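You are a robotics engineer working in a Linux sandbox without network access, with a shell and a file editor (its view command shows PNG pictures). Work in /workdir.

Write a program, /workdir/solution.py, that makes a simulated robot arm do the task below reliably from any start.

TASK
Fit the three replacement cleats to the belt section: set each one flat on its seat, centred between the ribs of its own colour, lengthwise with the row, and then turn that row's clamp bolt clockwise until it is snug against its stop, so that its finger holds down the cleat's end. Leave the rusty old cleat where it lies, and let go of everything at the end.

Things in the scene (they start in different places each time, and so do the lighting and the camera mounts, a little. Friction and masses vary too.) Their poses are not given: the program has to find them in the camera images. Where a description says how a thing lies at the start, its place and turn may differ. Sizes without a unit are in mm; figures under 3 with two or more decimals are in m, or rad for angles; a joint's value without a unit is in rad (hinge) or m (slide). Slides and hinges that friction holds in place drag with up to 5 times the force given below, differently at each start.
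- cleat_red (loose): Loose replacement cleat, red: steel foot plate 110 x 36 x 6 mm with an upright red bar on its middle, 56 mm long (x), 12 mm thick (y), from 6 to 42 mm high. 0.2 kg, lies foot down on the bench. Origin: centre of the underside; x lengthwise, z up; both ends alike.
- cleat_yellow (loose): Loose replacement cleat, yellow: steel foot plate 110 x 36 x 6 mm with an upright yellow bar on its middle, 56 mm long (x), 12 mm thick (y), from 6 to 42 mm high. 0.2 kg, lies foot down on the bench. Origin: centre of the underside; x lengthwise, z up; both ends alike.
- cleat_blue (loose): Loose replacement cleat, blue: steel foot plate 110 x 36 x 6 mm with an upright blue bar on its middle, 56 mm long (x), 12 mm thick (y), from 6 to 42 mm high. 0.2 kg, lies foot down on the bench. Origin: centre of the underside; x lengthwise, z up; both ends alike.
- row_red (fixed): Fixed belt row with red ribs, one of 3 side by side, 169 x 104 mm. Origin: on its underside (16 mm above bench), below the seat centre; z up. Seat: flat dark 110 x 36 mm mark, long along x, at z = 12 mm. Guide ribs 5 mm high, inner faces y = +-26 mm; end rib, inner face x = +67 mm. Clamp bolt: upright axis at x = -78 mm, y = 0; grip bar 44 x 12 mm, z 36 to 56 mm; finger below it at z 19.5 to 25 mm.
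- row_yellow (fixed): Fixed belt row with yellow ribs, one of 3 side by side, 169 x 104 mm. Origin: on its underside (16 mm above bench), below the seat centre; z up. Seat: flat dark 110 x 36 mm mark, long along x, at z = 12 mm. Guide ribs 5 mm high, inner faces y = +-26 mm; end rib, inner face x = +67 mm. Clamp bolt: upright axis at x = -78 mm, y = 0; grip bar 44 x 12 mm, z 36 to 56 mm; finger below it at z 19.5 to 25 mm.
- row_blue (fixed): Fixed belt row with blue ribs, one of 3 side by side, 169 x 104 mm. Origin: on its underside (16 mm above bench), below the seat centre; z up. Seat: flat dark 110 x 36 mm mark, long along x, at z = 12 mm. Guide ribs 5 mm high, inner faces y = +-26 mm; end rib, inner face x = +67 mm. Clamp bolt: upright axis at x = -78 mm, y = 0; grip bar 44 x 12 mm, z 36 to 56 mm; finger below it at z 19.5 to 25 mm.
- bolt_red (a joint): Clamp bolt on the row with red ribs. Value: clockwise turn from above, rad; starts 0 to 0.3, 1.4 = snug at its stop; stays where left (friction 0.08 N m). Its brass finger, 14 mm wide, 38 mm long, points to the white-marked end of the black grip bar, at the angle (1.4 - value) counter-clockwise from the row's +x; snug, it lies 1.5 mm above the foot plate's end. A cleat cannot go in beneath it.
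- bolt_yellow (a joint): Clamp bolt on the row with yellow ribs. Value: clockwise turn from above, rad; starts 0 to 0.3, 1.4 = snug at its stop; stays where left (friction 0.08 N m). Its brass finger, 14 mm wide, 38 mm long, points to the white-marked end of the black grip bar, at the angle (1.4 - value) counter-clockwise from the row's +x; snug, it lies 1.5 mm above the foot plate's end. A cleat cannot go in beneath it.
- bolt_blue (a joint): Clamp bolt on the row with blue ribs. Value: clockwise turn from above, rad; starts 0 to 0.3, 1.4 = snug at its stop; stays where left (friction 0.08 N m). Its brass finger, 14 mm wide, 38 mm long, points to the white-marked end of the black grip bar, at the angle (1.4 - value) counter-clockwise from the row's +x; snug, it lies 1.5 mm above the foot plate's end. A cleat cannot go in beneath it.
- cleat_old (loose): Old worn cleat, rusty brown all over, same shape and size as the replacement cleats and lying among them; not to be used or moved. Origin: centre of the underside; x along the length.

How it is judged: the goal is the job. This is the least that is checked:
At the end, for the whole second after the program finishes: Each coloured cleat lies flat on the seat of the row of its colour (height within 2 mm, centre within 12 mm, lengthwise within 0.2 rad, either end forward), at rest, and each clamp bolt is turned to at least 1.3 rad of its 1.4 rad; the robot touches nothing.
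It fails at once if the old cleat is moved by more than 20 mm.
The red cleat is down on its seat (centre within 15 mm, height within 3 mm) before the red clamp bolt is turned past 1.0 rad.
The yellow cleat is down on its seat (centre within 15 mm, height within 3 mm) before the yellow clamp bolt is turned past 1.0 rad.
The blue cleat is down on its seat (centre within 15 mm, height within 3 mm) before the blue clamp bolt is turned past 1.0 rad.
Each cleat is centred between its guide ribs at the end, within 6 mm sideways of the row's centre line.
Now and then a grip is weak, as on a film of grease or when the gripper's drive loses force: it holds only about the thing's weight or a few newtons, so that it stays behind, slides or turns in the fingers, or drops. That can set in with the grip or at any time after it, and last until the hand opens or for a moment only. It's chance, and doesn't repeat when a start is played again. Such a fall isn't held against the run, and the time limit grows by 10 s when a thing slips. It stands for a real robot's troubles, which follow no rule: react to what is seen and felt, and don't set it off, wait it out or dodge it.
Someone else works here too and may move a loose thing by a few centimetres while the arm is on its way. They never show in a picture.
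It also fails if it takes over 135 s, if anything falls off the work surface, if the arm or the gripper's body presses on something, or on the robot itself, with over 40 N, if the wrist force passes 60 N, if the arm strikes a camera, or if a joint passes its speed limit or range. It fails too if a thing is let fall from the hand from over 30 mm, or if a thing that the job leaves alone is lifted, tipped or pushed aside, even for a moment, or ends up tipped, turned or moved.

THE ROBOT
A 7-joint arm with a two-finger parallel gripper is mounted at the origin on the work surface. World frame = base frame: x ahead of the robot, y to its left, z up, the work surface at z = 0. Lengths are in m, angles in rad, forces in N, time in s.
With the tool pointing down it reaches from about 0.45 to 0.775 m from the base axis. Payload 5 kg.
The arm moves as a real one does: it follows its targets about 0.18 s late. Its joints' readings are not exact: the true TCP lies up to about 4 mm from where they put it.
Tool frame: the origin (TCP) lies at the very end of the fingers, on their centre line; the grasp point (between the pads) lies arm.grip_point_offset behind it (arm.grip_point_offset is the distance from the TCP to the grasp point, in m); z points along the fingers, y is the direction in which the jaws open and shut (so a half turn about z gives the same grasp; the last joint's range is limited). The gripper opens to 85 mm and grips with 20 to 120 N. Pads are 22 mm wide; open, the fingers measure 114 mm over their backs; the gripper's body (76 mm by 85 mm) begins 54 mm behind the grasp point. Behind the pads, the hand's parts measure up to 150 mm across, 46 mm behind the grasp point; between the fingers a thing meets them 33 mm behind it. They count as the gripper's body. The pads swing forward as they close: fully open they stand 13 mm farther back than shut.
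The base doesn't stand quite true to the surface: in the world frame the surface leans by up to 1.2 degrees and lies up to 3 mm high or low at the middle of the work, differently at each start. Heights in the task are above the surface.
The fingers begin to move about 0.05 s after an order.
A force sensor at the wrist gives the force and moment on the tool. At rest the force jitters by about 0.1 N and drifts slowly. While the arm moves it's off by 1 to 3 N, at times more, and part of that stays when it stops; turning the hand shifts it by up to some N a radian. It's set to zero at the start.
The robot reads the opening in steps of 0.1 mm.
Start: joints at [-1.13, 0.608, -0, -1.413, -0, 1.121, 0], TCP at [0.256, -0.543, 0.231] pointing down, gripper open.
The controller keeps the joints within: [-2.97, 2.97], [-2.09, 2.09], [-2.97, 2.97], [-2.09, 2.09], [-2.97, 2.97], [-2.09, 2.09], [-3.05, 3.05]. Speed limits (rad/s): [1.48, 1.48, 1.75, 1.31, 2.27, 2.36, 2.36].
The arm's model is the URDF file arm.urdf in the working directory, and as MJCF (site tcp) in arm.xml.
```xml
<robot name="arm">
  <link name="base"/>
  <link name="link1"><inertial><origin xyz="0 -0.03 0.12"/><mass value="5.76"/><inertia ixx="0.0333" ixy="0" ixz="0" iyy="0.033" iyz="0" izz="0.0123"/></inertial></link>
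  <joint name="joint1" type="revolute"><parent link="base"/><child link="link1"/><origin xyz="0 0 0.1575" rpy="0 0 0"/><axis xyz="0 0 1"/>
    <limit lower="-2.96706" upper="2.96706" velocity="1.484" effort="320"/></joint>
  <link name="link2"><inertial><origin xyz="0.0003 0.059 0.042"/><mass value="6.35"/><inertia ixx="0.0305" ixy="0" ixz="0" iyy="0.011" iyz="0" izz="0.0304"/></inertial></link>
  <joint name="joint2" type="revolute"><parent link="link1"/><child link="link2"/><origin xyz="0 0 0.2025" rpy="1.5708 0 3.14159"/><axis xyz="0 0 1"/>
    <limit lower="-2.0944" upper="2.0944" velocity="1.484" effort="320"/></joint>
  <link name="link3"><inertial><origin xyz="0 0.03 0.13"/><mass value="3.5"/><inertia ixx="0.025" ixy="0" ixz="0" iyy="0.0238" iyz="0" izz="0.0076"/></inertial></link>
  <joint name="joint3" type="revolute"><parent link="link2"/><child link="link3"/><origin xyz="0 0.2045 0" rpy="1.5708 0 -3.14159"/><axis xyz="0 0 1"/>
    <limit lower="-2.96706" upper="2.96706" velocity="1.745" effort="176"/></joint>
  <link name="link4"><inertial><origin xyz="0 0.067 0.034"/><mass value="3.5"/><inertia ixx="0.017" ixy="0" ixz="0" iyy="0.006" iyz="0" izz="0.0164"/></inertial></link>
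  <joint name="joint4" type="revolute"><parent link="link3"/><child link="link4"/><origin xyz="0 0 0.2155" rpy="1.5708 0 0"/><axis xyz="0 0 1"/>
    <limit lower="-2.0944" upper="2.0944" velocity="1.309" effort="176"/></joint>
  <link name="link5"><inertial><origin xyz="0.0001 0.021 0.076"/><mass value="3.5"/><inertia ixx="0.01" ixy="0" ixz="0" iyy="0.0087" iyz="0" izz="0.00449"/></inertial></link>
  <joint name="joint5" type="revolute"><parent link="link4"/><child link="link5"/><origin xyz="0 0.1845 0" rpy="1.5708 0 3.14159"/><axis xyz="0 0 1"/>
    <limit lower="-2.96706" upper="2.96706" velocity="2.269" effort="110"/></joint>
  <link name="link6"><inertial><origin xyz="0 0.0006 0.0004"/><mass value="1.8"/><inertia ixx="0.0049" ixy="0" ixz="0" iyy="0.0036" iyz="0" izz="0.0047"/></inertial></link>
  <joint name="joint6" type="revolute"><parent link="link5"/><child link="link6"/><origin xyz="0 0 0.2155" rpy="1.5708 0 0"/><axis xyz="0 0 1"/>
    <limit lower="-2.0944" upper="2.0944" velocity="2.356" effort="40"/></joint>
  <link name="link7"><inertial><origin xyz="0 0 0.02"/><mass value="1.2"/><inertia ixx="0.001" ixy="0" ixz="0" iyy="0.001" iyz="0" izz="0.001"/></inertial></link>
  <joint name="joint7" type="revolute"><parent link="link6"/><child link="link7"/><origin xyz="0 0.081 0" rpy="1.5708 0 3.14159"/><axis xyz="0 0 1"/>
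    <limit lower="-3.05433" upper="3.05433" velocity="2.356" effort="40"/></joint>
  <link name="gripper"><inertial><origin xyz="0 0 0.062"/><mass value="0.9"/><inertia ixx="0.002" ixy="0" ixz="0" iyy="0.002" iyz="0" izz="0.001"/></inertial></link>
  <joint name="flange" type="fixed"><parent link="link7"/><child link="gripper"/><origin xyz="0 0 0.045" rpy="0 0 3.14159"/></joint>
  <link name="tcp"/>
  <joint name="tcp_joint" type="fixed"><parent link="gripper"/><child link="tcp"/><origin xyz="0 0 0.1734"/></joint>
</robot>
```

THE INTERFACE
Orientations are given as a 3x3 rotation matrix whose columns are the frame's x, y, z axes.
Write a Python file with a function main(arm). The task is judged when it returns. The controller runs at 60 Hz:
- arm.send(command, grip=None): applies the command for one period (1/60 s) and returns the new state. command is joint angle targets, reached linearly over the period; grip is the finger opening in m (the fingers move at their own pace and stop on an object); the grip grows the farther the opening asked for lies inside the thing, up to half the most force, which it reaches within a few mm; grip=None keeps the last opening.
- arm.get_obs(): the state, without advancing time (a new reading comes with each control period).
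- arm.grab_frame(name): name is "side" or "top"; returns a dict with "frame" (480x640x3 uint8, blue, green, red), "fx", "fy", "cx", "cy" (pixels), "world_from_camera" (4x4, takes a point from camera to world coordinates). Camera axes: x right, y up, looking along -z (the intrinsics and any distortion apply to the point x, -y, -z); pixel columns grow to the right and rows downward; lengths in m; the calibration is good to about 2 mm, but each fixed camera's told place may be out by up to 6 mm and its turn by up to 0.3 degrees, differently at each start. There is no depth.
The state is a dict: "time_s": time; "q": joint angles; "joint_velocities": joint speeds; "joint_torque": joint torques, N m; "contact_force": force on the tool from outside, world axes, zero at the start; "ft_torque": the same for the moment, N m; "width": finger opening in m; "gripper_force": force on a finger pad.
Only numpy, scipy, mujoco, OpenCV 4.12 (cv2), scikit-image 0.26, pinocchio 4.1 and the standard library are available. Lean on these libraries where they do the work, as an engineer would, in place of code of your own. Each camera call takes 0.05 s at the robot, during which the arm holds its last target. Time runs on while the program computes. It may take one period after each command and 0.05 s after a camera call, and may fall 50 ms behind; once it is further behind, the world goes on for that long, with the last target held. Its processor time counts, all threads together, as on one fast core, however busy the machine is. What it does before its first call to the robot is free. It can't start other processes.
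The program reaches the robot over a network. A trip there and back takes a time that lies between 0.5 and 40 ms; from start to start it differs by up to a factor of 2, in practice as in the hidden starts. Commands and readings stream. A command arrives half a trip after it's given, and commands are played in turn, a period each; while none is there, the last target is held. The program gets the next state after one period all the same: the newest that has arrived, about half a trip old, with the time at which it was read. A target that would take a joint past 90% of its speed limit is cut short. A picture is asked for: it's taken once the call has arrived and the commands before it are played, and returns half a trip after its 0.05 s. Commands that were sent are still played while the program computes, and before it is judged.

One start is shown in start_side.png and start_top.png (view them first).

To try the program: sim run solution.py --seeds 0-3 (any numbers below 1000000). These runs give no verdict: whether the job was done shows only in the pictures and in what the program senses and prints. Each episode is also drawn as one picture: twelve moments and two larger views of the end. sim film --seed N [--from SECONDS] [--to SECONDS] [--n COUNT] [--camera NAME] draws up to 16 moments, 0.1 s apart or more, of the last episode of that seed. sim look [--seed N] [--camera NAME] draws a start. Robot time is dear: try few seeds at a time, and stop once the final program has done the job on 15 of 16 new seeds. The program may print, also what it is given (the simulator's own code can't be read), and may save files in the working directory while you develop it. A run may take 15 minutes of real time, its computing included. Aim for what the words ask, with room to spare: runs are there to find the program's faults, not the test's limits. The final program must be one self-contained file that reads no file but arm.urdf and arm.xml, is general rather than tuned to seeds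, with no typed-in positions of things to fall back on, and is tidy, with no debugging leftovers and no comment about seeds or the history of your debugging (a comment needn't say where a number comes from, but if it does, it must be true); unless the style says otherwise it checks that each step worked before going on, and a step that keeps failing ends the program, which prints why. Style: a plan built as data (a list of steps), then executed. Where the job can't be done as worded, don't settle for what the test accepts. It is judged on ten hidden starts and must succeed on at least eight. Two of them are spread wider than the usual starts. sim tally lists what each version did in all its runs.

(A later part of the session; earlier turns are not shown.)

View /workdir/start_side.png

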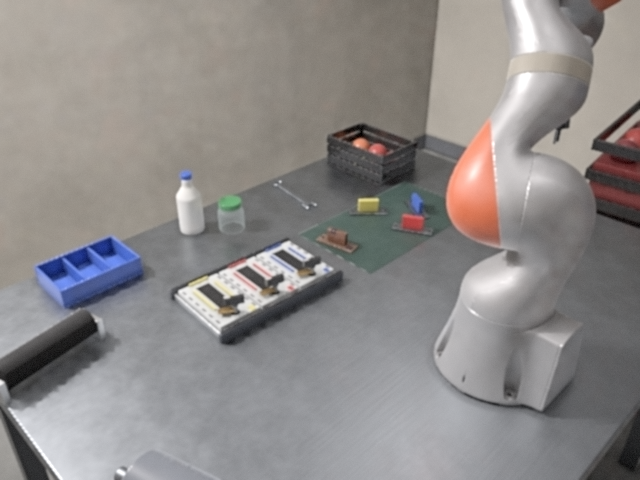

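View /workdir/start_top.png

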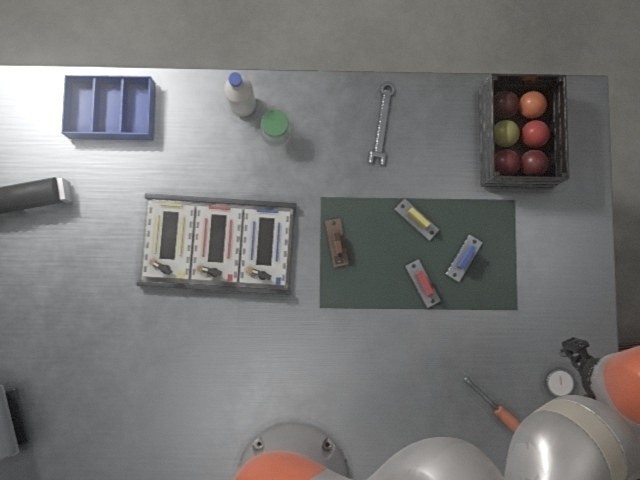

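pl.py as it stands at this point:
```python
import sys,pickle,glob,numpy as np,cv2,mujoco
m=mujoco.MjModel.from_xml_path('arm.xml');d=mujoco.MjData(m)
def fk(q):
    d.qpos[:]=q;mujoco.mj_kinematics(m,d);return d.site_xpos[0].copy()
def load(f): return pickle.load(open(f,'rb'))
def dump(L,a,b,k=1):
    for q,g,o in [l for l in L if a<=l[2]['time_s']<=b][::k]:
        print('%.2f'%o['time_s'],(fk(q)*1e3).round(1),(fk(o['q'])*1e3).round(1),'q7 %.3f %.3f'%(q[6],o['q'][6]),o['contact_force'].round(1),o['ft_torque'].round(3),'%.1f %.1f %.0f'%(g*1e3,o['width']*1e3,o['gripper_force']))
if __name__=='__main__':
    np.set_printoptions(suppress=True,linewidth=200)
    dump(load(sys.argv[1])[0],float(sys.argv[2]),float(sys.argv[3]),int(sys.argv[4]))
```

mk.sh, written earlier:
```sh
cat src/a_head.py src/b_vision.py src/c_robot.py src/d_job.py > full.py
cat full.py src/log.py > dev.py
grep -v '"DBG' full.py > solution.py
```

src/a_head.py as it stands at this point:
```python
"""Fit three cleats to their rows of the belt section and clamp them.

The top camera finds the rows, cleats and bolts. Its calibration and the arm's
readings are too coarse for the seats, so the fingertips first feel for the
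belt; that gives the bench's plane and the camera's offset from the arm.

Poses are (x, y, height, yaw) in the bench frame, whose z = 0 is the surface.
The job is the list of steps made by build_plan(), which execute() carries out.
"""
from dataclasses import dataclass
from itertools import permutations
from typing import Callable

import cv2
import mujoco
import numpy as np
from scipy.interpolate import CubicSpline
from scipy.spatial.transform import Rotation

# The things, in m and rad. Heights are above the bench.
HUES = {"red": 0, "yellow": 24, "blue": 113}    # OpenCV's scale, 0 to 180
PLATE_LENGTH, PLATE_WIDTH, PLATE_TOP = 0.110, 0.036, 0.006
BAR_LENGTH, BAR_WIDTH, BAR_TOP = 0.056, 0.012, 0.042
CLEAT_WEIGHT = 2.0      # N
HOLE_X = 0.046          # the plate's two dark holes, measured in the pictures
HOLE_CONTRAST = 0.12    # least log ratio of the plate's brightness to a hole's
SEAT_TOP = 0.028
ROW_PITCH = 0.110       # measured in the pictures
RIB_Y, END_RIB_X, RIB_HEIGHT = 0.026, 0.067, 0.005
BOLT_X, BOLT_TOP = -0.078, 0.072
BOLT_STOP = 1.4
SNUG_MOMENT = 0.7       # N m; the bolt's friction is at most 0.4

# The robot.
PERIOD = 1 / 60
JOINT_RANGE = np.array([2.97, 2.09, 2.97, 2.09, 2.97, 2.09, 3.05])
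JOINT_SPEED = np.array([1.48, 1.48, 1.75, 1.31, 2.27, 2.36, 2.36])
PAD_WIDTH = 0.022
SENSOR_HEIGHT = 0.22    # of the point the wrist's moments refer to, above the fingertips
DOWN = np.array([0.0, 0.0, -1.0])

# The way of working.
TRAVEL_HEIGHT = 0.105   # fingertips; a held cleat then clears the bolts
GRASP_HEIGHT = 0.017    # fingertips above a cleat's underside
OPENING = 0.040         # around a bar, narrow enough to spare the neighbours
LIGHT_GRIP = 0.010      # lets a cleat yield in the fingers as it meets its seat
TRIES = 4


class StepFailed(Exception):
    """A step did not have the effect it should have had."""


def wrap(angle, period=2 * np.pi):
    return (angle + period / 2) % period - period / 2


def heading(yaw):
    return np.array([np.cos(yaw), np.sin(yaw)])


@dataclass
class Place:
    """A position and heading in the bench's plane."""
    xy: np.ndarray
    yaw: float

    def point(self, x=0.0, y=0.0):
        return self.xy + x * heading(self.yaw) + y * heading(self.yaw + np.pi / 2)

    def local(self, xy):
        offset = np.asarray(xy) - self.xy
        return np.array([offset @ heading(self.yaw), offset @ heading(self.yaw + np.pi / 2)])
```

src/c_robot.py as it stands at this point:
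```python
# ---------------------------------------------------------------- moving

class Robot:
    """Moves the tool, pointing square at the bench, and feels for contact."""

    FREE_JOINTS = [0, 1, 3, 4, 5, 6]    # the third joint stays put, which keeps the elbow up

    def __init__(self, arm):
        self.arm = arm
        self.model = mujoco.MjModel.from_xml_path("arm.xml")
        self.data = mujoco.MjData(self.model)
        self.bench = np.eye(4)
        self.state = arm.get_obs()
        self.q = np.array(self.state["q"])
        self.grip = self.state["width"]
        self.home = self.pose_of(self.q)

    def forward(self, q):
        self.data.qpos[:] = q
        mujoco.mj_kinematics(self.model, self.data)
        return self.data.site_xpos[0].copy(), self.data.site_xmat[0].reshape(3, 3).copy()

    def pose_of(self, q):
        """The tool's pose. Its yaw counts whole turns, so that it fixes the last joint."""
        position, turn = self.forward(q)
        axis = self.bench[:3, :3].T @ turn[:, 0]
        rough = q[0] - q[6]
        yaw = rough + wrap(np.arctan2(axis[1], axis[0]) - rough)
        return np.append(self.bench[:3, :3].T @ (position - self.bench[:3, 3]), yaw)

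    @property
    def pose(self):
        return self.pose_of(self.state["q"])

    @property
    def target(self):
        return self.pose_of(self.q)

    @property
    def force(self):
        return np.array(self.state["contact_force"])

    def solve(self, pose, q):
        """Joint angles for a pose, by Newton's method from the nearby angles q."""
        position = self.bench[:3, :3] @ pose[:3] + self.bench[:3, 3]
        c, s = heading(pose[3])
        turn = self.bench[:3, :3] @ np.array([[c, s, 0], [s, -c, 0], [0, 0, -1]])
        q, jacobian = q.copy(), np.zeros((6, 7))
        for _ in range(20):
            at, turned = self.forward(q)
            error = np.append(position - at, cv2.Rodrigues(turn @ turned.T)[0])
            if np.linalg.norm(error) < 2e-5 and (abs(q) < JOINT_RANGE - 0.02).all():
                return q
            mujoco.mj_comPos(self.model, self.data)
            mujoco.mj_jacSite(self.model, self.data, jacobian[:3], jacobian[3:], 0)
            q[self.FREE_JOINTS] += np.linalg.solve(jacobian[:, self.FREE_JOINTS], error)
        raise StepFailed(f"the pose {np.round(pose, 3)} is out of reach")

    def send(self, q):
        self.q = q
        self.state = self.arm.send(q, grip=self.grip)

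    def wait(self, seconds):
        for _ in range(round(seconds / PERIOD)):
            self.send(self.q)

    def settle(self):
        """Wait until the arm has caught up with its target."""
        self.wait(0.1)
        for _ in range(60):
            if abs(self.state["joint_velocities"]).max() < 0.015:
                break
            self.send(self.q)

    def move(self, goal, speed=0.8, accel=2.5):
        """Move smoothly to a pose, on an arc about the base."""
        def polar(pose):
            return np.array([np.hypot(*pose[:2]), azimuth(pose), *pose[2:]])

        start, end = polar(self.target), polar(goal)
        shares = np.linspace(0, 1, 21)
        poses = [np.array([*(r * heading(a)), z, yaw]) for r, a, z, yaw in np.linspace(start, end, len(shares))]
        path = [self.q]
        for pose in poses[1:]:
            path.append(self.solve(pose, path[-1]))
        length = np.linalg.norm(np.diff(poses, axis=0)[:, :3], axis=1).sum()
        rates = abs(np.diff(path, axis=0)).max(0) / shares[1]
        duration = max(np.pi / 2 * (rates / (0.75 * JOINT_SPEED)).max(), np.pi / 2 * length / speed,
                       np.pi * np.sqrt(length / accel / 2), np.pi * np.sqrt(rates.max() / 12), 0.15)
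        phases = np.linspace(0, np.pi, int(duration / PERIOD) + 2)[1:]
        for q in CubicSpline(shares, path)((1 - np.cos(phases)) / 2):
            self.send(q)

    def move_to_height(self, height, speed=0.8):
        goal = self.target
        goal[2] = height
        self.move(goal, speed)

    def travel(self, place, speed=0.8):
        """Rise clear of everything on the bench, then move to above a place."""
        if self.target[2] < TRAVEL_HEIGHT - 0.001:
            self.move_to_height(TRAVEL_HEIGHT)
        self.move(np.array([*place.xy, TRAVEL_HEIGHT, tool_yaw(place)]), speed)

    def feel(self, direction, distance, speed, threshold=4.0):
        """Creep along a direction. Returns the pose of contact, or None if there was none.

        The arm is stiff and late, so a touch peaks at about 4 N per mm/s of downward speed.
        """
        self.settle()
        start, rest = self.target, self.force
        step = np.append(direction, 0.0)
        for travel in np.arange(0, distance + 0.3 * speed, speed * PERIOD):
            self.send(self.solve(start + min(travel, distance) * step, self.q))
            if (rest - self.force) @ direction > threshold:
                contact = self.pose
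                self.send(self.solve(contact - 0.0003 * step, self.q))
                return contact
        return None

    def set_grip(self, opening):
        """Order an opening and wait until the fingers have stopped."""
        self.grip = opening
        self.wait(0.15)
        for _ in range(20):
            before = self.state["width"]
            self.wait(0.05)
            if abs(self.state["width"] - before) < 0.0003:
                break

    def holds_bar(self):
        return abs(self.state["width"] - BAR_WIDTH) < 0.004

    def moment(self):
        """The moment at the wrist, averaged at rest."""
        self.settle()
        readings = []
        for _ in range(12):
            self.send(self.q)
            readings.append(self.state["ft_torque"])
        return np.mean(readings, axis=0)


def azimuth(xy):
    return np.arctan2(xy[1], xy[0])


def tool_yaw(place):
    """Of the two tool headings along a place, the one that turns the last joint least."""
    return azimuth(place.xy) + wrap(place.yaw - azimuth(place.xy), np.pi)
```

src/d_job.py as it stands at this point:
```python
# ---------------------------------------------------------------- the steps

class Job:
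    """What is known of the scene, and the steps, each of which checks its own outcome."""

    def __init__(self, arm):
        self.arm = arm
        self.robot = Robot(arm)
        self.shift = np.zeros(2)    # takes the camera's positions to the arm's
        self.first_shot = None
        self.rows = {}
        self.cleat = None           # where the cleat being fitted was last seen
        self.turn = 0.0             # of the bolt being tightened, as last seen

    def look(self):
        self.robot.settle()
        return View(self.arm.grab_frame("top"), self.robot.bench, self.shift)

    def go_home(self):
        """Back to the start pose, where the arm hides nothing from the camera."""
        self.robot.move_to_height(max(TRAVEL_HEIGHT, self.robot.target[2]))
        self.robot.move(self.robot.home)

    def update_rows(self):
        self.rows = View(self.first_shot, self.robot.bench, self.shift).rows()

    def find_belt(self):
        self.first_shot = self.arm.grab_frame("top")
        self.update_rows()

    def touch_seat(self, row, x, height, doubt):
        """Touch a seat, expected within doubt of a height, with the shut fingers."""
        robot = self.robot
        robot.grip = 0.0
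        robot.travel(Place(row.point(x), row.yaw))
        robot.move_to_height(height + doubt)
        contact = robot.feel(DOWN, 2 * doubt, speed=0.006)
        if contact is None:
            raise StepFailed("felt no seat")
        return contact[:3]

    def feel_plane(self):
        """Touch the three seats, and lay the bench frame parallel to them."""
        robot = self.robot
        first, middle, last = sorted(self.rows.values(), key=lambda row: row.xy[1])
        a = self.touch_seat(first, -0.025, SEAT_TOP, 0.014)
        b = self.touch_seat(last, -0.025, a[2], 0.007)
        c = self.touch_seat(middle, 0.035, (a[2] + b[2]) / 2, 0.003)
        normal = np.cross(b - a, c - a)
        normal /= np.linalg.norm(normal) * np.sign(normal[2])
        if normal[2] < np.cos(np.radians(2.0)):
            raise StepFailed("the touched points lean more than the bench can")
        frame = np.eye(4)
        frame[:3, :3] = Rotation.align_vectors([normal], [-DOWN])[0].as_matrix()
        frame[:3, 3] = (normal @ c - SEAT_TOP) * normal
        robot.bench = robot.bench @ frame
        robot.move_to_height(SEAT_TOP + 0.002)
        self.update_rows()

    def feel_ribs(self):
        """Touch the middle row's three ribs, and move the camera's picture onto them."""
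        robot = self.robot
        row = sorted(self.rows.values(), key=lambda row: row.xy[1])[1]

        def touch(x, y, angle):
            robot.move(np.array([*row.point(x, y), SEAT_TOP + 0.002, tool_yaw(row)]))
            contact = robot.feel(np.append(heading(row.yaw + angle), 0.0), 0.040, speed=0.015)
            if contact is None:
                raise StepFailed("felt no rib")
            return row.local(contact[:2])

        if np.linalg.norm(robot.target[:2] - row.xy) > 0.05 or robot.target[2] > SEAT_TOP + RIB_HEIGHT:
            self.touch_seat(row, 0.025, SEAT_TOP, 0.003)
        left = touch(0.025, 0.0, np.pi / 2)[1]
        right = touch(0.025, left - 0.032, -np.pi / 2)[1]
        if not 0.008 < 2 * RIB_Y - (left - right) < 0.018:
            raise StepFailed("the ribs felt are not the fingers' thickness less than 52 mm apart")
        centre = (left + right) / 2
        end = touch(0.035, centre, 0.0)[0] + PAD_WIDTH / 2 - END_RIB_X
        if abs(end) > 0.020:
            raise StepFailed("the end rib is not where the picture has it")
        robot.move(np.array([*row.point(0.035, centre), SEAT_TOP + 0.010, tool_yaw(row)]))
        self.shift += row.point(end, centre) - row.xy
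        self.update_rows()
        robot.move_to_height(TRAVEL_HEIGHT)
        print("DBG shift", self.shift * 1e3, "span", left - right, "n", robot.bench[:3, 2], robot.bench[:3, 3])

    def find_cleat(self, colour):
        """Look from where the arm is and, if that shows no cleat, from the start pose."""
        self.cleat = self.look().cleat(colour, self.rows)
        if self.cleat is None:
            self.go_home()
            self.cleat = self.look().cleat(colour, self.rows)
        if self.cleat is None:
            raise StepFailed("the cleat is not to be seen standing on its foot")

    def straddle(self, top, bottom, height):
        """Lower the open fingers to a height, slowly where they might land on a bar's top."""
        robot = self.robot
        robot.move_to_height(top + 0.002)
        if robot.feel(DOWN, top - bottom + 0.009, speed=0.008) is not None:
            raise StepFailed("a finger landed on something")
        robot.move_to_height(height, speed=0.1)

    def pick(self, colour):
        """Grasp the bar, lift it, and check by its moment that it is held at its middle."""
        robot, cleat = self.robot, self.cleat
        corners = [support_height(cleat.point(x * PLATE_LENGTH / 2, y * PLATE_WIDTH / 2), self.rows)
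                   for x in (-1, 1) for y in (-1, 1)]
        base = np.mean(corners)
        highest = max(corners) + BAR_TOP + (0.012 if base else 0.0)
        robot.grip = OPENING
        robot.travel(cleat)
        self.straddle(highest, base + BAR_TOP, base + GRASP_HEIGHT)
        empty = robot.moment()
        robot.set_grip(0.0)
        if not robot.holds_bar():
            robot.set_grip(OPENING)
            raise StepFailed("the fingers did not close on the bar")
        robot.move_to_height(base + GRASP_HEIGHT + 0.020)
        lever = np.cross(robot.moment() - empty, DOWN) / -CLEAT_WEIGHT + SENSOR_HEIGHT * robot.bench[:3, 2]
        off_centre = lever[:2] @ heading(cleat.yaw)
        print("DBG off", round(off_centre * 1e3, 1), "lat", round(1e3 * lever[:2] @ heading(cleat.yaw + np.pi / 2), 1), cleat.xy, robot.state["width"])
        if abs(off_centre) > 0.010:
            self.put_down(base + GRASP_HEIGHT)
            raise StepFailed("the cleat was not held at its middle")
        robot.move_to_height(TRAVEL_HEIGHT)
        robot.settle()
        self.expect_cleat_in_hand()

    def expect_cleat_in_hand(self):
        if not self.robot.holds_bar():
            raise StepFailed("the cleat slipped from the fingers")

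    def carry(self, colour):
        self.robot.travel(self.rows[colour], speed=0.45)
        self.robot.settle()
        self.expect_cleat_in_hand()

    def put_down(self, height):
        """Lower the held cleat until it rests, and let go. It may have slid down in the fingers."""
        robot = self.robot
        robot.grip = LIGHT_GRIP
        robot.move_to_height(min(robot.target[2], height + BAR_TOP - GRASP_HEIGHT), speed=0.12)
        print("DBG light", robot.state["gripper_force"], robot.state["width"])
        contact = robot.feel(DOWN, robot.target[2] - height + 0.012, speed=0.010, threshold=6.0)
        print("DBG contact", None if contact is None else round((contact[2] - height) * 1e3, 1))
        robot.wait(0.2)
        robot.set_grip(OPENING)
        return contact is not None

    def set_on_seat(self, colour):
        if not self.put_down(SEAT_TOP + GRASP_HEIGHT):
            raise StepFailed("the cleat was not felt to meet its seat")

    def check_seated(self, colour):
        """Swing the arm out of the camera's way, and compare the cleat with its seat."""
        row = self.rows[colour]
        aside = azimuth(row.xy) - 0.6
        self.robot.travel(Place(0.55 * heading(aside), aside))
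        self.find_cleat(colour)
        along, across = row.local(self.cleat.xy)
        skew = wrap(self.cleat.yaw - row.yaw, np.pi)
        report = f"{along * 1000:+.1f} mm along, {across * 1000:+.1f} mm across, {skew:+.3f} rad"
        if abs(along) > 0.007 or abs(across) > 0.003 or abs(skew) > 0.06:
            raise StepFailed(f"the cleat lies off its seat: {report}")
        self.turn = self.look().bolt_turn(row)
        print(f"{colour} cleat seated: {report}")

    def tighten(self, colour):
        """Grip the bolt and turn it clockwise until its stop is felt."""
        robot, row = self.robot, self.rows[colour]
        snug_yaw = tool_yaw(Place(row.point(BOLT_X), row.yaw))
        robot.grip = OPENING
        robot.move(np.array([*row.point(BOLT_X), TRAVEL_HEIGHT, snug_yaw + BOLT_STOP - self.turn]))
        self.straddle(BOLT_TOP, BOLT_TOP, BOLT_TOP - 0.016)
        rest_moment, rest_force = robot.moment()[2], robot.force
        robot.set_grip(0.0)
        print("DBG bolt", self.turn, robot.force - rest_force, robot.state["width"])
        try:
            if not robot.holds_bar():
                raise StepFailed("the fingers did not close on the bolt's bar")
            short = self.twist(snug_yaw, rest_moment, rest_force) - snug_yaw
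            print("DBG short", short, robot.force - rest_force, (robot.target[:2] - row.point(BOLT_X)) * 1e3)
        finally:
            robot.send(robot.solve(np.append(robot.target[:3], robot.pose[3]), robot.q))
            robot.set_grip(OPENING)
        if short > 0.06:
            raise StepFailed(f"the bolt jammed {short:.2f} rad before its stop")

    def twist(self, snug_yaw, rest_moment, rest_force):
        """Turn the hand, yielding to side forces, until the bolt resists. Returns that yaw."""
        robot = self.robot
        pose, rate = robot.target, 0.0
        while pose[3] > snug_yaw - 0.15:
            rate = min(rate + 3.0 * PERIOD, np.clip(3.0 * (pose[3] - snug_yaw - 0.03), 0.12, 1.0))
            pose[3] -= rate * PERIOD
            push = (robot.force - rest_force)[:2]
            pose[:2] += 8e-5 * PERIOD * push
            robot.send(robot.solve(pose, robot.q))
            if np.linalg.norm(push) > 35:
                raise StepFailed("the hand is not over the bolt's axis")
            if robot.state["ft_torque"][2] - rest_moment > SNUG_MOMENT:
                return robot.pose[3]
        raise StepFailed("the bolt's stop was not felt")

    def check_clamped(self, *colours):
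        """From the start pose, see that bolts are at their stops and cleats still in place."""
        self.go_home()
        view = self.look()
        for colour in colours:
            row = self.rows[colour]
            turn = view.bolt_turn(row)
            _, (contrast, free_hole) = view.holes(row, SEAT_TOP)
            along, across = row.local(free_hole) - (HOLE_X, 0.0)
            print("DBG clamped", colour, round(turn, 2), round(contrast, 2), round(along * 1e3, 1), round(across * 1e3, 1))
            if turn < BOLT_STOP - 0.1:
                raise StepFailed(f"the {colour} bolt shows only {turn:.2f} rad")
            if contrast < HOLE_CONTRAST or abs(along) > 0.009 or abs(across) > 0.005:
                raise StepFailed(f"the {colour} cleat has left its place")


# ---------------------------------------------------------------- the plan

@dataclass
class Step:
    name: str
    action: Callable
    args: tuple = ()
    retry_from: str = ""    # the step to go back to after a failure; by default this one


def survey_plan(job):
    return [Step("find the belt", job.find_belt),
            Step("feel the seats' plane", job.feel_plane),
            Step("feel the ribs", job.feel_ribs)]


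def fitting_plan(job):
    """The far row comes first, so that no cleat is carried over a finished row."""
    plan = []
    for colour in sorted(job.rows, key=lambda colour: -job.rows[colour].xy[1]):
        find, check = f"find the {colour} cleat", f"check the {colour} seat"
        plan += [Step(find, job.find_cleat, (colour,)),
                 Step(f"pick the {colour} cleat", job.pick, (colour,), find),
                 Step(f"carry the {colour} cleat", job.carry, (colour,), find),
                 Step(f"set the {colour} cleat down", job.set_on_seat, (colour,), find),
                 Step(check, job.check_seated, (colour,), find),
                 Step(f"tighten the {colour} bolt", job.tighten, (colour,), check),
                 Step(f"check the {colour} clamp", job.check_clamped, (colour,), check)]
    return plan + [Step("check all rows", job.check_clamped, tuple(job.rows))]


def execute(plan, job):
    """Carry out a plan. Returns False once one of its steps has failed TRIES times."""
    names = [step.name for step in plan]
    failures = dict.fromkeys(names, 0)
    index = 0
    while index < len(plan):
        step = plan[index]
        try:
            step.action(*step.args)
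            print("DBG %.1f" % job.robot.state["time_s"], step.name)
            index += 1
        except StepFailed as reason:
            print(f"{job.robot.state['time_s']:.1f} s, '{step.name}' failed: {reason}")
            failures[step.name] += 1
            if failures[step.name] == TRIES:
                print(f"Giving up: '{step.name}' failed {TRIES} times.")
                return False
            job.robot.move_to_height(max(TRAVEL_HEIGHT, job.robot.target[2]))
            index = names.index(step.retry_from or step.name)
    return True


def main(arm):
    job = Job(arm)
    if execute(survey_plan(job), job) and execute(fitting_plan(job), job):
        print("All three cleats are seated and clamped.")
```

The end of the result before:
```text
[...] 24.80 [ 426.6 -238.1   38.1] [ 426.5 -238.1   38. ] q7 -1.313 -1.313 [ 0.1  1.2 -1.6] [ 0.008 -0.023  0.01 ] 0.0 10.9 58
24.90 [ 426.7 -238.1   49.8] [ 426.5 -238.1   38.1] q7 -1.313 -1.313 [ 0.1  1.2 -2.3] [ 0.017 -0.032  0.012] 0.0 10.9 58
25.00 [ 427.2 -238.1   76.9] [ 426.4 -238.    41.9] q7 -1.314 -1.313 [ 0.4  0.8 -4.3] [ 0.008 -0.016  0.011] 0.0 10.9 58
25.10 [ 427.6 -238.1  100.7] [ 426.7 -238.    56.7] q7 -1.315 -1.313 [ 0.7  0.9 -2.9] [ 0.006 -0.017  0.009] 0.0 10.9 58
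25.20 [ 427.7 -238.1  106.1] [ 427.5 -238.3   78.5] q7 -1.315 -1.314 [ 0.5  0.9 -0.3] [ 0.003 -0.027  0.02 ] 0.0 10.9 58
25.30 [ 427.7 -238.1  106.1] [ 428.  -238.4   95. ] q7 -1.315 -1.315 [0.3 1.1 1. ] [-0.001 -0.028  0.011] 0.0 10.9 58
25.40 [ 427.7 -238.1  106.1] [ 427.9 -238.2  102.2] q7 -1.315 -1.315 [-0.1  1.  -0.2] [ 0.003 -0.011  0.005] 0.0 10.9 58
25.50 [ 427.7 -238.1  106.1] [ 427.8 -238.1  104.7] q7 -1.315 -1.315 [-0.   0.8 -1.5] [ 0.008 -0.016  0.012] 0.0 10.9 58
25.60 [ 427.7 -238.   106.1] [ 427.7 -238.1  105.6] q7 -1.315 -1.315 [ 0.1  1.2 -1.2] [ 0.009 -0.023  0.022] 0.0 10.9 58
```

```bash
cd /workdir; cat > wk.py <<'E'
from pl import *
for f in sys.argv[1:]:
  L,F=load(f);on=None;out=[]
  for q,g,o in L:
    w=g<0.0115 and 0.008<o['width']<0.0128 and o['gripper_force']<12
    if w and on is None:on=o['time_s']
    if not w and on is not None:
        if o['time_s']-on>0.04: out.append((round(on,2),round(o['time_s']-on,2)))
        on=None
  print(f,'weak',out)
E
python3 wk.py logs/219538343.pkl logs/219528003.pkl; python3 pl.py logs/219528003.pkl 25.6 29.5 8;echo; python3 pl.py logs/219528003.pkl 74.5 80.6 10; echo; python3 pl.py logs/219538343.pkl 87.25 87.6 1
```

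```text
logs/219538343.pkl weak [(72.32, 0.77)]
logs/219528003.pkl weak []
25.60 [ 427.7 -238.   106.1] [ 427.7 -238.1  105.6] q7 -1.315 -1.315 [ 0.1  1.2 -1.2] [ 0.009 -0.023  0.022] 0.0 10.9 58
25.73 [ 431.9 -234.8  106. ] [ 427.8 -238.   105.9] q7 -1.300 -1.314 [ 0.   0.7 -1.5] [-0.007  0.007  0.014] 0.0 10.9 58
25.87 [ 442.4 -226.3  105.8] [ 430.4 -236.   106. ] q7 -1.262 -1.305 [-0.7  0.9 -1.6] [-0.029  0.029  0.02 ] 0.0 10.9 58
26.00 [ 458.7 -211.9  105.5] [ 438.2 -229.8  105.9] q7 -1.202 -1.277 [-1.   0.5 -1.1] [-0.039  0.023  0.015] 0.0 10.9 58
26.13 [ 479.9 -191.3  105.2] [ 451.7 -218.3  105.6] q7 -1.121 -1.227 [-1.  -0.  -1.8] [-0.037  0.024  0.01 ] 0.0 10.9 58
26.27 [ 504.5 -163.7  104.7] [ 470.5 -200.8  105.3] q7 -1.022 -1.157 [ 0.2 -0.5 -1.6] [-0.041  0.009  0.017] 0.0 10.9 58
26.40 [ 530.9 -128.8  104.2] [ 493.4 -176.7  104.9] q7 -0.907 -1.067 [-0.6 -0.2 -1.9] [-0.047  0.003  0.013] 0.0 10.9 58
26.53 [557.3 -86.5 103.8] [ 518.9 -145.6  104.5] q7 -0.780 -0.960 [-1.  -0.7 -2. ] [-0.049 -0.01   0.013] 0.0 10.9 58
26.67 [581.5 -37.6 103.3] [ 545.3 -107.1  104. ] q7 -0.645 -0.840 [-0.2  0.3 -1.8] [-0.052 -0.031  0.02 ] 0.0 10.9 58
26.80 [601.9  16.9 102.9] [570.6 -61.6 103.5] q7 -0.504 -0.709 [-0.5 -0.5 -0.9] [-0.043 -0.042  0.008] 0.0 10.9 58
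26.93 [617.1  75.2 102.6] [592.9 -10.  103.1] q7 -0.362 -0.572 [ 0.2  1.1 -0.2] [-0.037 -0.053  0.003] 0.0 10.9 58
27.07 [626.4 135.1 102.4] [610.6  46.3 102.7] q7 -0.224 -0.431 [ 0.4  1.2 -1. ] [-0.012 -0.076  0.019] 0.0 10.9 58
27.20 [629.6 193.9 102.2] [622.8 105.2 102.5] q7 -0.092 -0.292 [ 1.1  0.7 -0.8] [ 0.007 -0.073  0.007] 0.0 10.9 58
27.33 [627.7 249.2 102.2] [628.9 164.4 102.3] q7 0.029 -0.158 [ 1.2  1.1 -1.4] [ 0.025 -0.066  0.017] 0.0 10.9 58
27.47 [621.9 298.6 102.3] [629.5 221.2 102.2] q7 0.135 -0.032 [ 0.3  1.5 -2.1] [ 0.041 -0.069  0.015] 0.0 10.9 58
27.60 [614.1 340.3 102.4] [625.5 273.4 102.2] q7 0.225 0.081 [ 1.4  1.9 -1.5] [ 0.066 -0.055  0.017] 0.0 10.9 58
27.73 [606.1 372.7 102.5] [618.7 318.7 102.3] q7 0.294 0.178 [ 0.   1.6 -2. ] [ 0.075 -0.037  0.011] 0.0 10.9 58
27.87 [599.7 394.8 102.5] [610.7 355.4 102.3] q7 0.341 0.256 [-0.7  1.9 -1.9] [ 0.087 -0.027  0.01 ] 0.0 10.9 58
28.00 [596.1 406.  102.6] [603.4 382.4 102.4] q7 0.366 0.314 [ 0.   1.4 -1.2] [ 0.101 -0.006  0.004] 0.0 10.9 58
28.13 [595.7 407.4 102.6] [598.3 398.8 102.4] q7 0.369 0.349 [ 0.4  2.5 -1.1] [0.099 0.005 0.008] 0.0 10.9 58
28.27 [595.7 407.4 102.6] [596.3 405.2 102.5] q7 0.369 0.363 [ 0.1  1.1 -1.3] [ 0.038 -0.017  0.017] 0.0 10.9 58
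28.40 [595.7 407.4 102.6] [595.8 406.9 102.5] q7 0.369 0.367 [ 0.5  0.7 -1.6] [ 0.016 -0.022  0.001] 0.0 10.9 58
28.53 [595.6 407.4  96. ] [595.7 407.3 102.4] q7 0.369 0.368 [ 0.3  0.6 -0.7] [ 0.013 -0.025  0.016] 10.0 10.9 58
28.67 [595.3 407.4  81.2] [595.7 407.4  98.4] q7 0.368 0.368 [ 0.2  0.5 -0.6] [ 0.02  -0.017  0.004] 10.0 10.9 58
28.80 [595.1 407.3  69.3] [595.5 407.4  87.3] q7 0.368 0.368 [ 0.3  1.2 -0.9] [ 0.007 -0.023  0.021] 10.0 10.9 58
28.93 [595.1 407.3  67.6] [595.1 407.3  75.2] q7 0.368 0.368 [ 0.2  0.7 -2.1] [ 0.018 -0.025  0.019] 10.0 10.9 58
29.07 [595.1 407.3  67.6] [595.  407.3  69.5] q7 0.368 0.368 [ 0.5  1.  -2. ] [ 0.01  -0.026  0.004] 10.0 10.9 58
29.20 [595.1 407.3  67.4] [595.  407.3  68. ] q7 0.368 0.368 [ 0.4  0.8 -1.3] [ 0.021 -0.033  0.018] 10.0 10.9 58
29.33 [595.1 407.3  66.1] [595.  407.3  67.5] q7 0.368 0.368 [ 0.3  0.6 -1.4] [ 0.01 -0.02  0.01] 10.0 10.9 58
29.47 [595.  407.3  64.8] [595.  407.3  66.6] q7 0.368 0.368 [ 0.3  0.9 -1.5] [ 0.009 -0.024  0.022] 10.0 10.9 58

74.50 [ 599.  -332.4   38.4] [ 598.9 -332.4   35.1] q7 -0.335 -0.335 [-0.2  0.5 -2.1] [ 0.005 -0.011  0.01 ] 0.0 10.8 60
74.67 [ 599.7 -332.3   78.9] [ 598.7 -332.2   40.5] q7 -0.335 -0.335 [ 0.3  0.8 -5.1] [ 0.006 -0.012  0.008] 0.0 10.8 59
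74.83 [ 600.1 -332.3  103.3] [ 599.7 -332.4   72. ] q7 -0.335 -0.335 [ 0.2  0.8 -1.3] [-0.002 -0.017  0.023] 0.0 10.8 59
75.00 [ 600.1 -332.3  103.3] [ 600.3 -332.5   96.8] q7 -0.335 -0.335 [ 0.6  1.3 -0.3] [ 0.004 -0.017  0.01 ] 0.0 10.8 60
75.17 [ 600.1 -332.3  103.3] [ 600.1 -332.3  102.1] q7 -0.335 -0.335 [ 0.6  0.9 -1.5] [ 0.001 -0.009  0.016] 0.0 10.8 60
75.33 [ 603.1 -326.5  103.2] [ 600.1 -332.2  103. ] q7 -0.330 -0.335 [ 0.   0.1 -2. ] [-0.025 -0.006  0.011] 0.0 10.6 64
75.50 [ 614.6 -302.8  103. ] [ 603.1 -326.5  103.1] q7 -0.311 -0.330 [-0.4 -1.  -1.8] [-0.091  0.017  0.013] 0.0 10.6 64
75.67 [ 632.  -262.   102.7] [ 613.2 -305.8  102.9] q7 -0.278 -0.313 [ 0.4 -0.6 -2. ] [-0.095  0.022  0.011] 0.0 10.6 64
75.83 [ 650.9 -206.1  102.3] [ 629.4 -268.4  102.6] q7 -0.235 -0.283 [-0.  -0.8 -1.5] [-0.084 -0.006  0.006] 0.0 10.6 64
76.00 [ 666.8 -138.9  102. ] [ 648.  -215.7  102.3] q7 -0.185 -0.242 [-1.2 -0.3 -1.7] [-0.06  -0.033  0.007] 0.0 10.6 64
76.17 [676.1 -65.5 101.7] [ 664.4 -151.1  101.9] q7 -0.130 -0.194 [ 0.6  0.2 -1.5] [-0.033 -0.053  0.017] 0.0 10.6 65
76.33 [677.5   7.6 101.6] [674.9 -79.4 101.7] q7 -0.076 -0.140 [ 1.3  1.1 -1.8] [-0.005 -0.074  0.01 ] 0.0 10.6 65
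76.50 [671.7  74.3 101.7] [677.8  -6.7 101.6] q7 -0.027 -0.087 [ 0.8  1.3 -1. ] [ 0.03  -0.065  0.009] 0.0 10.6 65
76.67 [662.  129.1 101.8] [673.4  60.8 101.6] q7 0.014 -0.037 [-0.2  1.9 -1.5] [ 0.063 -0.053  0.015] 0.0 10.6 65
76.83 [652.1 168.2 101.9] [664.4 117.4 101.7] q7 0.044 0.005 [ 0.8  1.9 -1.8] [ 0.09  -0.031  0.013] 0.0 10.6 65
77.00 [645.7 189.2 102. ] [654.5 159.1 101.8] q7 0.060 0.036 [ 0.4  2.5 -2.1] [ 0.111 -0.002  0.009] 0.0 10.6 65
77.17 [644.6 192.7 102. ] [647.5 183.4 101.9] q7 0.063 0.055 [-0.1  2.3 -1.3] [0.111 0.011 0.009] 0.0 10.6 65
77.33 [644.6 192.7 102. ] [645.  191.1 101.9] q7 0.063 0.061 [ 0.2  1.2 -1.5] [ 0.033 -0.016  0.014] 0.0 10.6 65
77.50 [644.5 192.7  98.2] [644.6 192.4 101.9] q7 0.063 0.062 [ 0.   0.8 -1.5] [ 0.006 -0.02   0.007] 10.0 10.6 65
77.67 [644.2 192.7  80.6] [644.6 192.7  97.8] q7 0.063 0.063 [ 0.3  0.2 -0.4] [ 0.005 -0.027  0.01 ] 10.0 10.6 65
77.83 [644.  192.6  67.4] [644.3 192.7  83.4] q7 0.063 0.063 [ 0.1  1.1 -1.8] [-0.004 -0.024  0.009] 10.0 10.6 65
78.00 [644.  192.6  67. ] [643.9 192.6  70.9] q7 0.063 0.063 [ 0.1  0.5 -2.9] [ 0.004 -0.015  0.013] 10.0 10.6 65
78.17 [644.  192.6  67. ] [643.9 192.6  67.6] q7 0.063 0.063 [ 0.4  0.5 -2.2] [ 0.005 -0.027  0.003] 10.0 10.6 65
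78.33 [643.9 192.6  65.5] [643.9 192.6  66.9] q7 0.063 0.063 [ 0.1  0.8 -1.8] [ 0.004 -0.022  0.01 ] 10.0 10.6 65
78.50 [643.9 192.6  63.8] [643.9 192.6  65.6] q7 0.063 0.063 [ 0.3  0.6 -1.7] [ 0.002 -0.03   0.015] 10.0 10.6 65
78.67 [643.9 192.6  62.2] [643.8 192.6  64. ] q7 0.063 0.063 [ 0.4  0.9 -1.6] [ 0.008 -0.026  0.005] 10.0 10.6 65
78.83 [643.9 192.6  60.5] [643.8 192.6  62.4] q7 0.063 0.063 [ 0.1  0.8 -2.1] [ 0.007 -0.023  0.016] 10.0 10.6 65
79.00 [643.8 192.6  58.8] [643.8 192.6  60.7] q7 0.063 0.063 [ 0.5  0.6 -1.9] [ 0.005 -0.024  0.013] 10.0 10.6 65
79.17 [643.8 192.6  57.2] [643.8 192.6  59.1] q7 0.063 0.063 [ 0.4  0.5 -1.8] [ 0.009 -0.026  0.017] 10.0 10.6 65
79.33 [643.8 192.6  55.5] [643.7 192.6  57.4] q7 0.063 0.063 [ 0.1  0.8 -1.9] [ 0.01  -0.025  0.01 ] 10.0 10.6 65
79.50 [643.7 192.6  53.8] [643.7 192.6  55.7] q7 0.063 0.063 [ 0.3  0.8 -1.6] [ 0.006 -0.021  0.014] 10.0 10.6 65
79.67 [643.7 192.6  52.2] [643.7 192.6  54.1] q7 0.063 0.063 [ 0.4  0.8 -1.6] [ 0.008 -0.019  0.011] 10.0 10.6 65
79.83 [643.7 192.6  50.5] [643.6 192.6  52.4] q7 0.063 0.063 [ 0.2  0.5 -1.8] [ 0.002 -0.026  0.015] 10.0 10.6 65
80.00 [643.7 192.6  48.8] [643.6 192.6  50.7] q7 0.063 0.063 [ 0.1  0.8 -1.6] [ 0.01  -0.023  0.015] 10.0 10.6 65
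80.17 [643.6 192.6  47.2] [643.6 192.6  49.1] q7 0.063 0.063 [ 0.4  0.9 -1.8] [ 0.003 -0.023  0.009] 10.0 10.6 65
80.33 [643.6 192.6  45.5] [643.6 192.6  47.4] q7 0.063 0.063 [-0.9  0.6  3.3] [-0.008  0.015  0.017] 10.0 10.6 65
80.50 [643.6 192.6  47.6] [643.8 192.7  47.1] q7 0.063 0.063 [0.1 0.7 6.3] [ 0.045 -0.326  0.007] 10.0 10.6 66

87.25 [497.6  98.1  47.7] [497.5  98.1  49.7] q7 0.417 0.417 [-0.9 -0.  -1.5] [-0.013  0.038  0.007] 10.0 10.8 64
87.27 [497.6  98.1  47.5] [497.5  98.1  49.5] q7 0.417 0.417 [-0.6  0.1 -1.9] [-0.006  0.027  0.007] 10.0 10.8 64
87.28 [497.6  98.1  47.3] [497.5  98.1  49.3] q7 0.417 0.417 [-0.7  0.2 -1.9] [-0.002  0.029  0.01 ] 10.0 10.8 64
87.30 [497.6  98.1  47.2] [497.5  98.1  49.2] q7 0.417 0.417 [-1.3  0.1 -0.3] [-0.009  0.016  0.006] 10.0 10.8 65
87.32 [497.6  98.1  47. ] [497.5  98.1  49. ] q7 0.417 0.417 [-2.  -0.   2.6] [-0.026  0.01  -0.002] 10.0 10.8 65
87.33 [497.6  98.1  46.8] [497.5  98.1  48.9] q7 0.417 0.417 [-6.3 -0.6 20.9] [-0.178  0.86   0.008] 10.0 10.8 68
87.35 [497.5  98.1  49.2] [497.6  98.1  48.9] q7 0.417 0.417 [-7.8 -1.1 30.6] [-0.262  1.173  0.027] 10.0 10.8 69
87.37 [497.5  98.1  49.2] [497.6  98.1  48.8] q7 0.417 0.417 [-8.7 -1.5 34.9] [-0.273  1.384  0.026] 10.0 10.8 70
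87.38 [497.5  98.1  49.2] [497.7  98.2  48.8] q7 0.417 0.417 [-10.4  -1.7  42.1] [-0.343  1.717  0.023] 10.0 10.8 71
87.40 [497.5  98.1  49.2] [497.7  98.2  48.8] q7 0.417 0.417 [-11.6  -2.1  49.3] [-0.383  2.035  0.03 ] 10.0 10.8 72
87.42 [497.5  98.1  49.2] [497.8  98.2  48.8] q7 0.417 0.417 [-12.6  -2.1  53. ] [-0.42   2.192  0.019] 10.0 10.8 72
87.43 [497.5  98.1  49.2] [497.8  98.2  48.8] q7 0.417 0.417 [-11.1  -2.   44.7] [-0.362  1.826  0.021] 10.0 10.8 72
87.45 [497.5  98.1  49.2] [497.8  98.2  48.8] q7 0.417 0.417 [-9.  -1.5 35.5] [-0.29   1.419  0.019] 10.0 10.8 70
87.47 [497.5  98.1  49.2] [497.8  98.2  48.9] q7 0.417 0.417 [-7.3 -1.  28.3] [-0.234  1.119  0.019] 10.0 10.8 69
87.48 [497.5  98.1  49.2] [497.8  98.2  48.9] q7 0.417 0.417 [-5.9 -0.7 22.6] [-0.197  0.861  0.015] 10.0 10.8 68
87.50 [497.5  98.1  49.2] [497.8  98.2  48.9] q7 0.417 0.417 [-4.6 -0.8 17.2] [-0.136  0.567  0.001] 10.0 10.8 68
87.52 [497.5  98.1  49.2] [497.8  98.2  48.9] q7 0.417 0.417 [-3.  -0.5 12.3] [-0.097  0.292  0.012] 10.0 10.8 67
87.53 [497.5  98.1  49.2] [497.8  98.2  49. ] q7 0.417 0.417 [-2.1 -0.2  8.4] [-0.046  0.074  0.003] 10.0 10.8 66
87.55 [497.5  98.1  49.2] [497.8  98.2  49. ] q7 0.417 0.417 [-1.2 -0.1  5. ] [-0.023 -0.12   0.   ] 10.0 10.8 66
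87.57 [497.5  98.1  49.2] [497.8  98.2  49. ] q7 0.417 0.417 [-0.3  0.1  2.7] [-0.036 -0.276  0.01 ] 40.0 10.8 65
87.58 [497.5  98.1  49.2] [497.8  98.2  49. ] q7 0.417 0.417 [ 0.  -0.1  1.3] [-0.037 -0.317  0.02 ] 40.0 10.8 65
87.60 [497.5  98.1  49.2] [497.8  98.2  49. ] q7 0.417 0.417 [-0.1 -0.1  1.1] [-0.045 -0.295  0.016] 40.0 10.8 65
```

```bash
cd /workdir; python3 - <<'E'
import re
def sub(f,pairs):
    s=open(f).read()
    for a,b in pairs:
        assert s.count(a)==1,(a,s.count(a))
        s=s.replace(a,b)
    open(f,'w').write(s)
def between(f,a,b,new):
    s=open(f).read();i=s.index(a);j=s.index(b,i);open(f,'w').write(s[:i]+new+s[j:])
open('ed.py','w').write('''
def sub(f,pairs):
    s=open(f).read()
    for a,b in pairs:
        assert s.count(a)==1,(a,s.count(a))
        s=s.replace(a,b)
    open(f,'w').write(s)
def between(f,a,b,new):
    s=open(f).read();i=s.index(a);j=s.index(b,i);open(f,'w').write(s[:i]+new+s[j:])
''')
sub('src/a_head.py',[("LIGHT_GRIP = 0.010      # lets a cleat yield in the fingers as it meets its seat\n","CREEP = 0.008           # the arm is stiff and late: a touch peaks at about 4 N per mm/s\nTOUCH, FIRM_TOUCH = 3.0, 6.0    # N\n")])
sub('src/c_robot.py',[
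("        self.grip = self.state[\"width\"]\n","        self.grip = self.state[\"width\"]\n        self.carrying = False\n"),
("        self.state = self.arm.send(q, grip=self.grip)\n","""        self.state = self.arm.send(q, grip=self.grip)
        if self.carrying and self.state["width"] < BAR_WIDTH / 2:
            self.carrying = False
            raise StepFailed("the cleat slipped from the fingers")
"""),
("        self.grip = opening\n","        self.grip, self.carrying = opening, False\n"),
])
between('src/c_robot.py','    def feel(','    def set_grip','''    def feel(self, direction, distance, speed=CREEP):
        """Creep along a direction. Returns the pose of contact, or None if there was none.

        A light touch halts the arm at once; it goes on if that doesn't grow into a firm one.
        """
        self.settle()
        start, rest = self.target, self.force
        step = np.append(direction, 0.0)
        travel, threshold = 0.0, TOUCH
        while travel < distance + 0.2 * speed:
            travel += speed * PERIOD
            self.send(self.solve(start + min(travel, distance) * step, self.q))
            peak = (rest - self.force) @ direction
            if peak > threshold:
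                contact = self.pose
                backed_off = self.solve(contact - 0.0003 * step, self.q)
                for _ in range(10):
                    self.send(backed_off)
                    peak = max(peak, (rest - self.force) @ direction)
                if peak > FIRM_TOUCH:
                    return contact
                travel, threshold = (contact - start) @ step, FIRM_TOUCH
        return None

''')
sub('src/d_job.py',[
("top - bottom + 0.009, speed=0.008)","top - bottom + 0.008)"),
])
between('src/d_job.py',"        robot.move_to_height(base + GRASP_HEIGHT + 0.020)","    def check_seated",'''        robot.carrying = True
        robot.move_to_height(base + GRASP_HEIGHT + 0.010)
        lever = np.cross(robot.moment() - empty, DOWN) / -CLEAT_WEIGHT + SENSOR_HEIGHT * robot.bench[:3, 2]
        off_centre = lever[:2] @ heading(robot.target[3])
        print("DBG off", round(off_centre * 1e3, 1), "lat", round(1e3 * lever[:2] @ heading(cleat.yaw + np.pi / 2), 1), cleat.xy, robot.state["width"])
        weak = robot.state["gripper_force"] < 20
        if weak or abs(off_centre) > 0.013:
            self.put_down(base)
            raise StepFailed("the grip is weak" if weak else "the cleat was not held at its middle")

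    def carry(self, colour):
        self.robot.travel(self.rows[colour], speed=0.45)

    def put_down(self, base):
        """Lower the held cleat until it rests on a base of that height, and let go.

        It may have slid down in the fingers, so the creep starts a grasp's depth early.
        """
        robot = self.robot
        robot.move_to_height(min(robot.target[2], base + BAR_TOP + 0.002), speed=0.15)
        contact = robot.feel(DOWN, robot.target[2] - base)
        print("DBG contact", None if contact is None else round((contact[2] - base - GRASP_HEIGHT) * 1e3, 1))
        robot.set_grip(OPENING)
        if contact is None:
            raise StepFailed("the cleat was not felt to come to rest")

    def set_on_seat(self, colour):
        self.put_down(SEAT_TOP)

''')
sub('src/d_job.py',[("""            job.robot.move_to_height(max(TRAVEL_HEIGHT, job.robot.target[2]))
""","            job.robot.rise()\n"),("        self.robot.move_to_height(max(TRAVEL_HEIGHT, self.robot.target[2]))\n","        self.robot.rise()\n"),("        robot.move_to_height(TRAVEL_HEIGHT)\n        print","        robot.rise()\n        print")])
between('src/c_robot.py','    def travel(','    def feel(','''    def rise(self):
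        """Go straight up until clear of everything on the bench."""
        if self.target[2] < TRAVEL_HEIGHT - 0.001:
            self.move_to_height(TRAVEL_HEIGHT)

    def travel(self, place, speed=0.8):
        self.rise()
        self.move(np.array([*place.xy, TRAVEL_HEIGHT, tool_yaw(place)]), speed)

''')
E
sh mk.sh; sim run dev.py --seeds 2-7 > r1.txt; grep -vE "DBG [0-9.]+ |DBG clamped|DBG bolt|DBG short|printed" r1.txt
```

```text
seed 2: ran (90.17 s, 0.09 s of it while the program computed)
  peaks (forces smoothed over 0.04 s; joint_speed as a share of its limit): {'wrist_N': 26.38, 'joint_speed': 0.73}; upsets: ['cleat_red was moved 19 mm at 18.7 s']
    DBG shift [-7.33648189  1.01582473] span 0.03944271639128667 n [-0.00318181 -0.01372104  0.9999008 ] [ 7.01770355e-06  3.02627313e-05 -2.20535194e-03]
    DBG off 4.7 lat 2.0 [ 0.47274179 -0.31198639] 0.010824
    DBG contact 0.3
    yellow cleat seated: +1.3 mm along, +0.0 mm across, +0.004 rad
    DBG off 0.8 lat 0.0 [ 0.63414304 -0.35104252] 0.010824
    DBG contact 0.2
    red cleat seated: -1.7 mm along, -0.5 mm across, +0.001 rad
    DBG off -0.3 lat -2.7 [ 0.5892579  -0.10213429] 0.010824
    DBG contact 0.1
    blue cleat seated: +0.7 mm along, -0.4 mm across, +0.000 rad
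    All three cleats are seated and clamped.
    logs/219707853.pkl
seed 3: ran (52.58 s, 0.06 s of it while the program computed)
  peaks (forces smoothed over 0.04 s; joint_speed as a share of its limit): {'wrist_N': 22.75, 'joint_speed': 0.74}; upsets: ['cleat_red was moved 25 mm at 0.6 s']
    DBG shift [-0.4246616   7.28272461] span 0.039437155894973056 n [-0.01997454 -0.00582309  0.99978353] [ 2.59517105e-04  7.56559206e-05 -1.29895837e-02]
    DBG off 3.6 lat 3.3 [ 0.43370872 -0.37449235] 0.010947
    DBG contact 0.1
    red cleat seated: +0.4 mm along, -0.1 mm across, -0.002 rad
    44.9 s, 'check the red clamp' failed: the red bolt shows only 0.91 rad
    48.9 s, 'check the red seat' failed: the cleat is not to be seen standing on its foot
    49.4 s, 'find the red cleat' failed: the cleat is not to be seen standing on its foot
    50.0 s, 'find the red cleat' failed: the cleat is not to be seen standing on its foot
    50.6 s, 'find the red cleat' failed: the cleat is not to be seen standing on its foot
    51.1 s, 'find the red cleat' failed: the cleat is not to be seen standing on its foot
    Giving up: 'find the red cleat' failed 4 times.
    logs/219685821.pkl
seed 4: ran (50.96 s)
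  peaks (forces smoothed over 0.04 s; joint_speed as a share of its limit): {'wrist_N': 18.15, 'joint_speed': 0.74}
    DBG shift [3.94972988 4.41737532] span 0.03946369508343533 n [0.01249575 0.00364132 0.99991529] [1.10476152e-04 3.21932981e-05 8.84034630e-03]
    DBG off 2.4 lat 0.7 [ 0.51602657 -0.00806812] 0.010947
    DBG contact 0.3
    yellow cleat seated: +4.2 mm along, -0.9 mm across, -0.007 rad
    43.6 s, 'check the yellow clamp' failed: the yellow bolt shows only -0.05 rad
    47.5 s, 'check the yellow seat' failed: the cleat is not to be seen standing on its foot
    48.0 s, 'find the yellow cleat' failed: the cleat is not to be seen standing on its foot
    48.5 s, 'find the yellow cleat' failed: the cleat is not to be seen standing on its foot
    49.0 s, 'find the yellow cleat' failed: the cleat is not to be seen standing on its foot
    49.6 s, 'find the yellow cleat' failed: the cleat is not to be seen standing on its foot
    Giving up: 'find the yellow cleat' failed 4 times.
    logs/219687597.pkl
seed 5: ran (91.95 s, 0.08 s of it while the program computed)
  peaks (forces smoothed over 0.04 s; joint_speed as a share of its limit): {'wrist_N': 21.16, 'joint_speed': 0.73}
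    DBG shift [0.45931406 3.38304051] span 0.03936597642741903 n [ 2.41394490e-05 -1.70933066e-02  9.99853898e-01] [-1.81494323e-08  1.28517355e-05 -7.51747926e-04]
    DBG off 0.3 lat -2.9 [ 0.54089165 -0.14329537] 0.010947
    DBG contact 0.2
    blue cleat seated: +4.1 mm along, -0.8 mm across, -0.005 rad
    DBG off -10.3 lat -4.6 [ 0.42370592 -0.15155106] 0.010947
    DBG contact 0.1
    red cleat seated: -2.0 mm along, -0.1 mm across, -0.005 rad
    DBG off -4.1 lat -6.7 [ 0.57832539 -0.41446675] 0.010824
    DBG contact 0.2
    yellow cleat seated: -0.7 mm along, +0.2 mm across, -0.004 rad
    90.1 s, 'check all rows' failed: the blue bolt shows only 1.30 rad
    All three cleats are seated and clamped.
    logs/219709829.pkl
seed 6: ran (52.85 s)
  peaks (forces smoothed over 0.04 s; joint_speed as a share of its limit): {'wrist_N': 27.02, 'joint_speed': 0.74}
    DBG shift [2.92054331 5.9379735 ] span 0.039379986735503185 n [ 0.01403713 -0.00336827  0.9998958 ] [ 1.30734935e-04 -3.13704415e-05  9.31253654e-03]
    DBG off -2.4 lat -6.2 [ 0.53540273 -0.40323835] 0.010824
    DBG contact 0.2
    yellow cleat seated: -0.0 mm along, -0.8 mm across, +0.010 rad
    45.0 s, 'check the yellow clamp' failed: the yellow bolt shows only 0.42 rad
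    49.3 s, 'check the yellow seat' failed: the cleat is not to be seen standing on its foot
    49.8 s, 'find the yellow cleat' failed: the cleat is not to be seen standing on its foot
    50.4 s, 'find the yellow cleat' failed: the cleat is not to be seen standing on its foot
    50.9 s, 'find the yellow cleat' failed: the cleat is not to be seen standing on its foot
    51.5 s, 'find the yellow cleat' failed: the cleat is not to be seen standing on its foot
    Giving up: 'find the yellow cleat' failed 4 times.
    logs/219720074.pkl
seed 7: ran (91.39 s, 0.07 s of it while the program computed)
  peaks (forces smoothed over 0.04 s; joint_speed as a share of its limit): {'wrist_N': 33.85, 'joint_speed': 0.73}
    DBG shift [1.34563506 4.39994714] span 0.03943248194087187 n [-0.00903472 -0.01615298  0.99982871] [ 2.83315851e-05  5.06534172e-05 -3.13531818e-03]
    DBG off 2.8 lat 2.6 [ 0.4388022 -0.1496968] 0.010947
    DBG contact 0.2
    red cleat seated: +1.3 mm along, -0.7 mm across, +0.004 rad
    DBG off -6.0 lat 2.2 [ 0.54221781 -0.26893996] 0.010824
    DBG contact 0.2
    yellow cleat seated: -0.3 mm along, -0.2 mm across, +0.004 rad
    DBG off -2.1 lat -2.7 [ 0.63901444 -0.08817444] 0.010824
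    DBG contact 0.1
    blue cleat seated: +0.0 mm along, -0.0 mm across, +0.008 rad
    All three cleats are seated and clamped.
    logs/219740050.pkl
seed 2 drawn, picture: /workdir/pics/film_21_2.png
seed 3 drawn, picture: /workdir/pics/film_21_3.png
seed 4 drawn, picture: /workdir/pics/film_21_4.png
seed 5 drawn, picture: /workdir/pics/film_21_5.png
seed 6 drawn, picture: /workdir/pics/film_21_6.png
seed 7 drawn, picture: /workdir/pics/film_21_7.png
6 run
```

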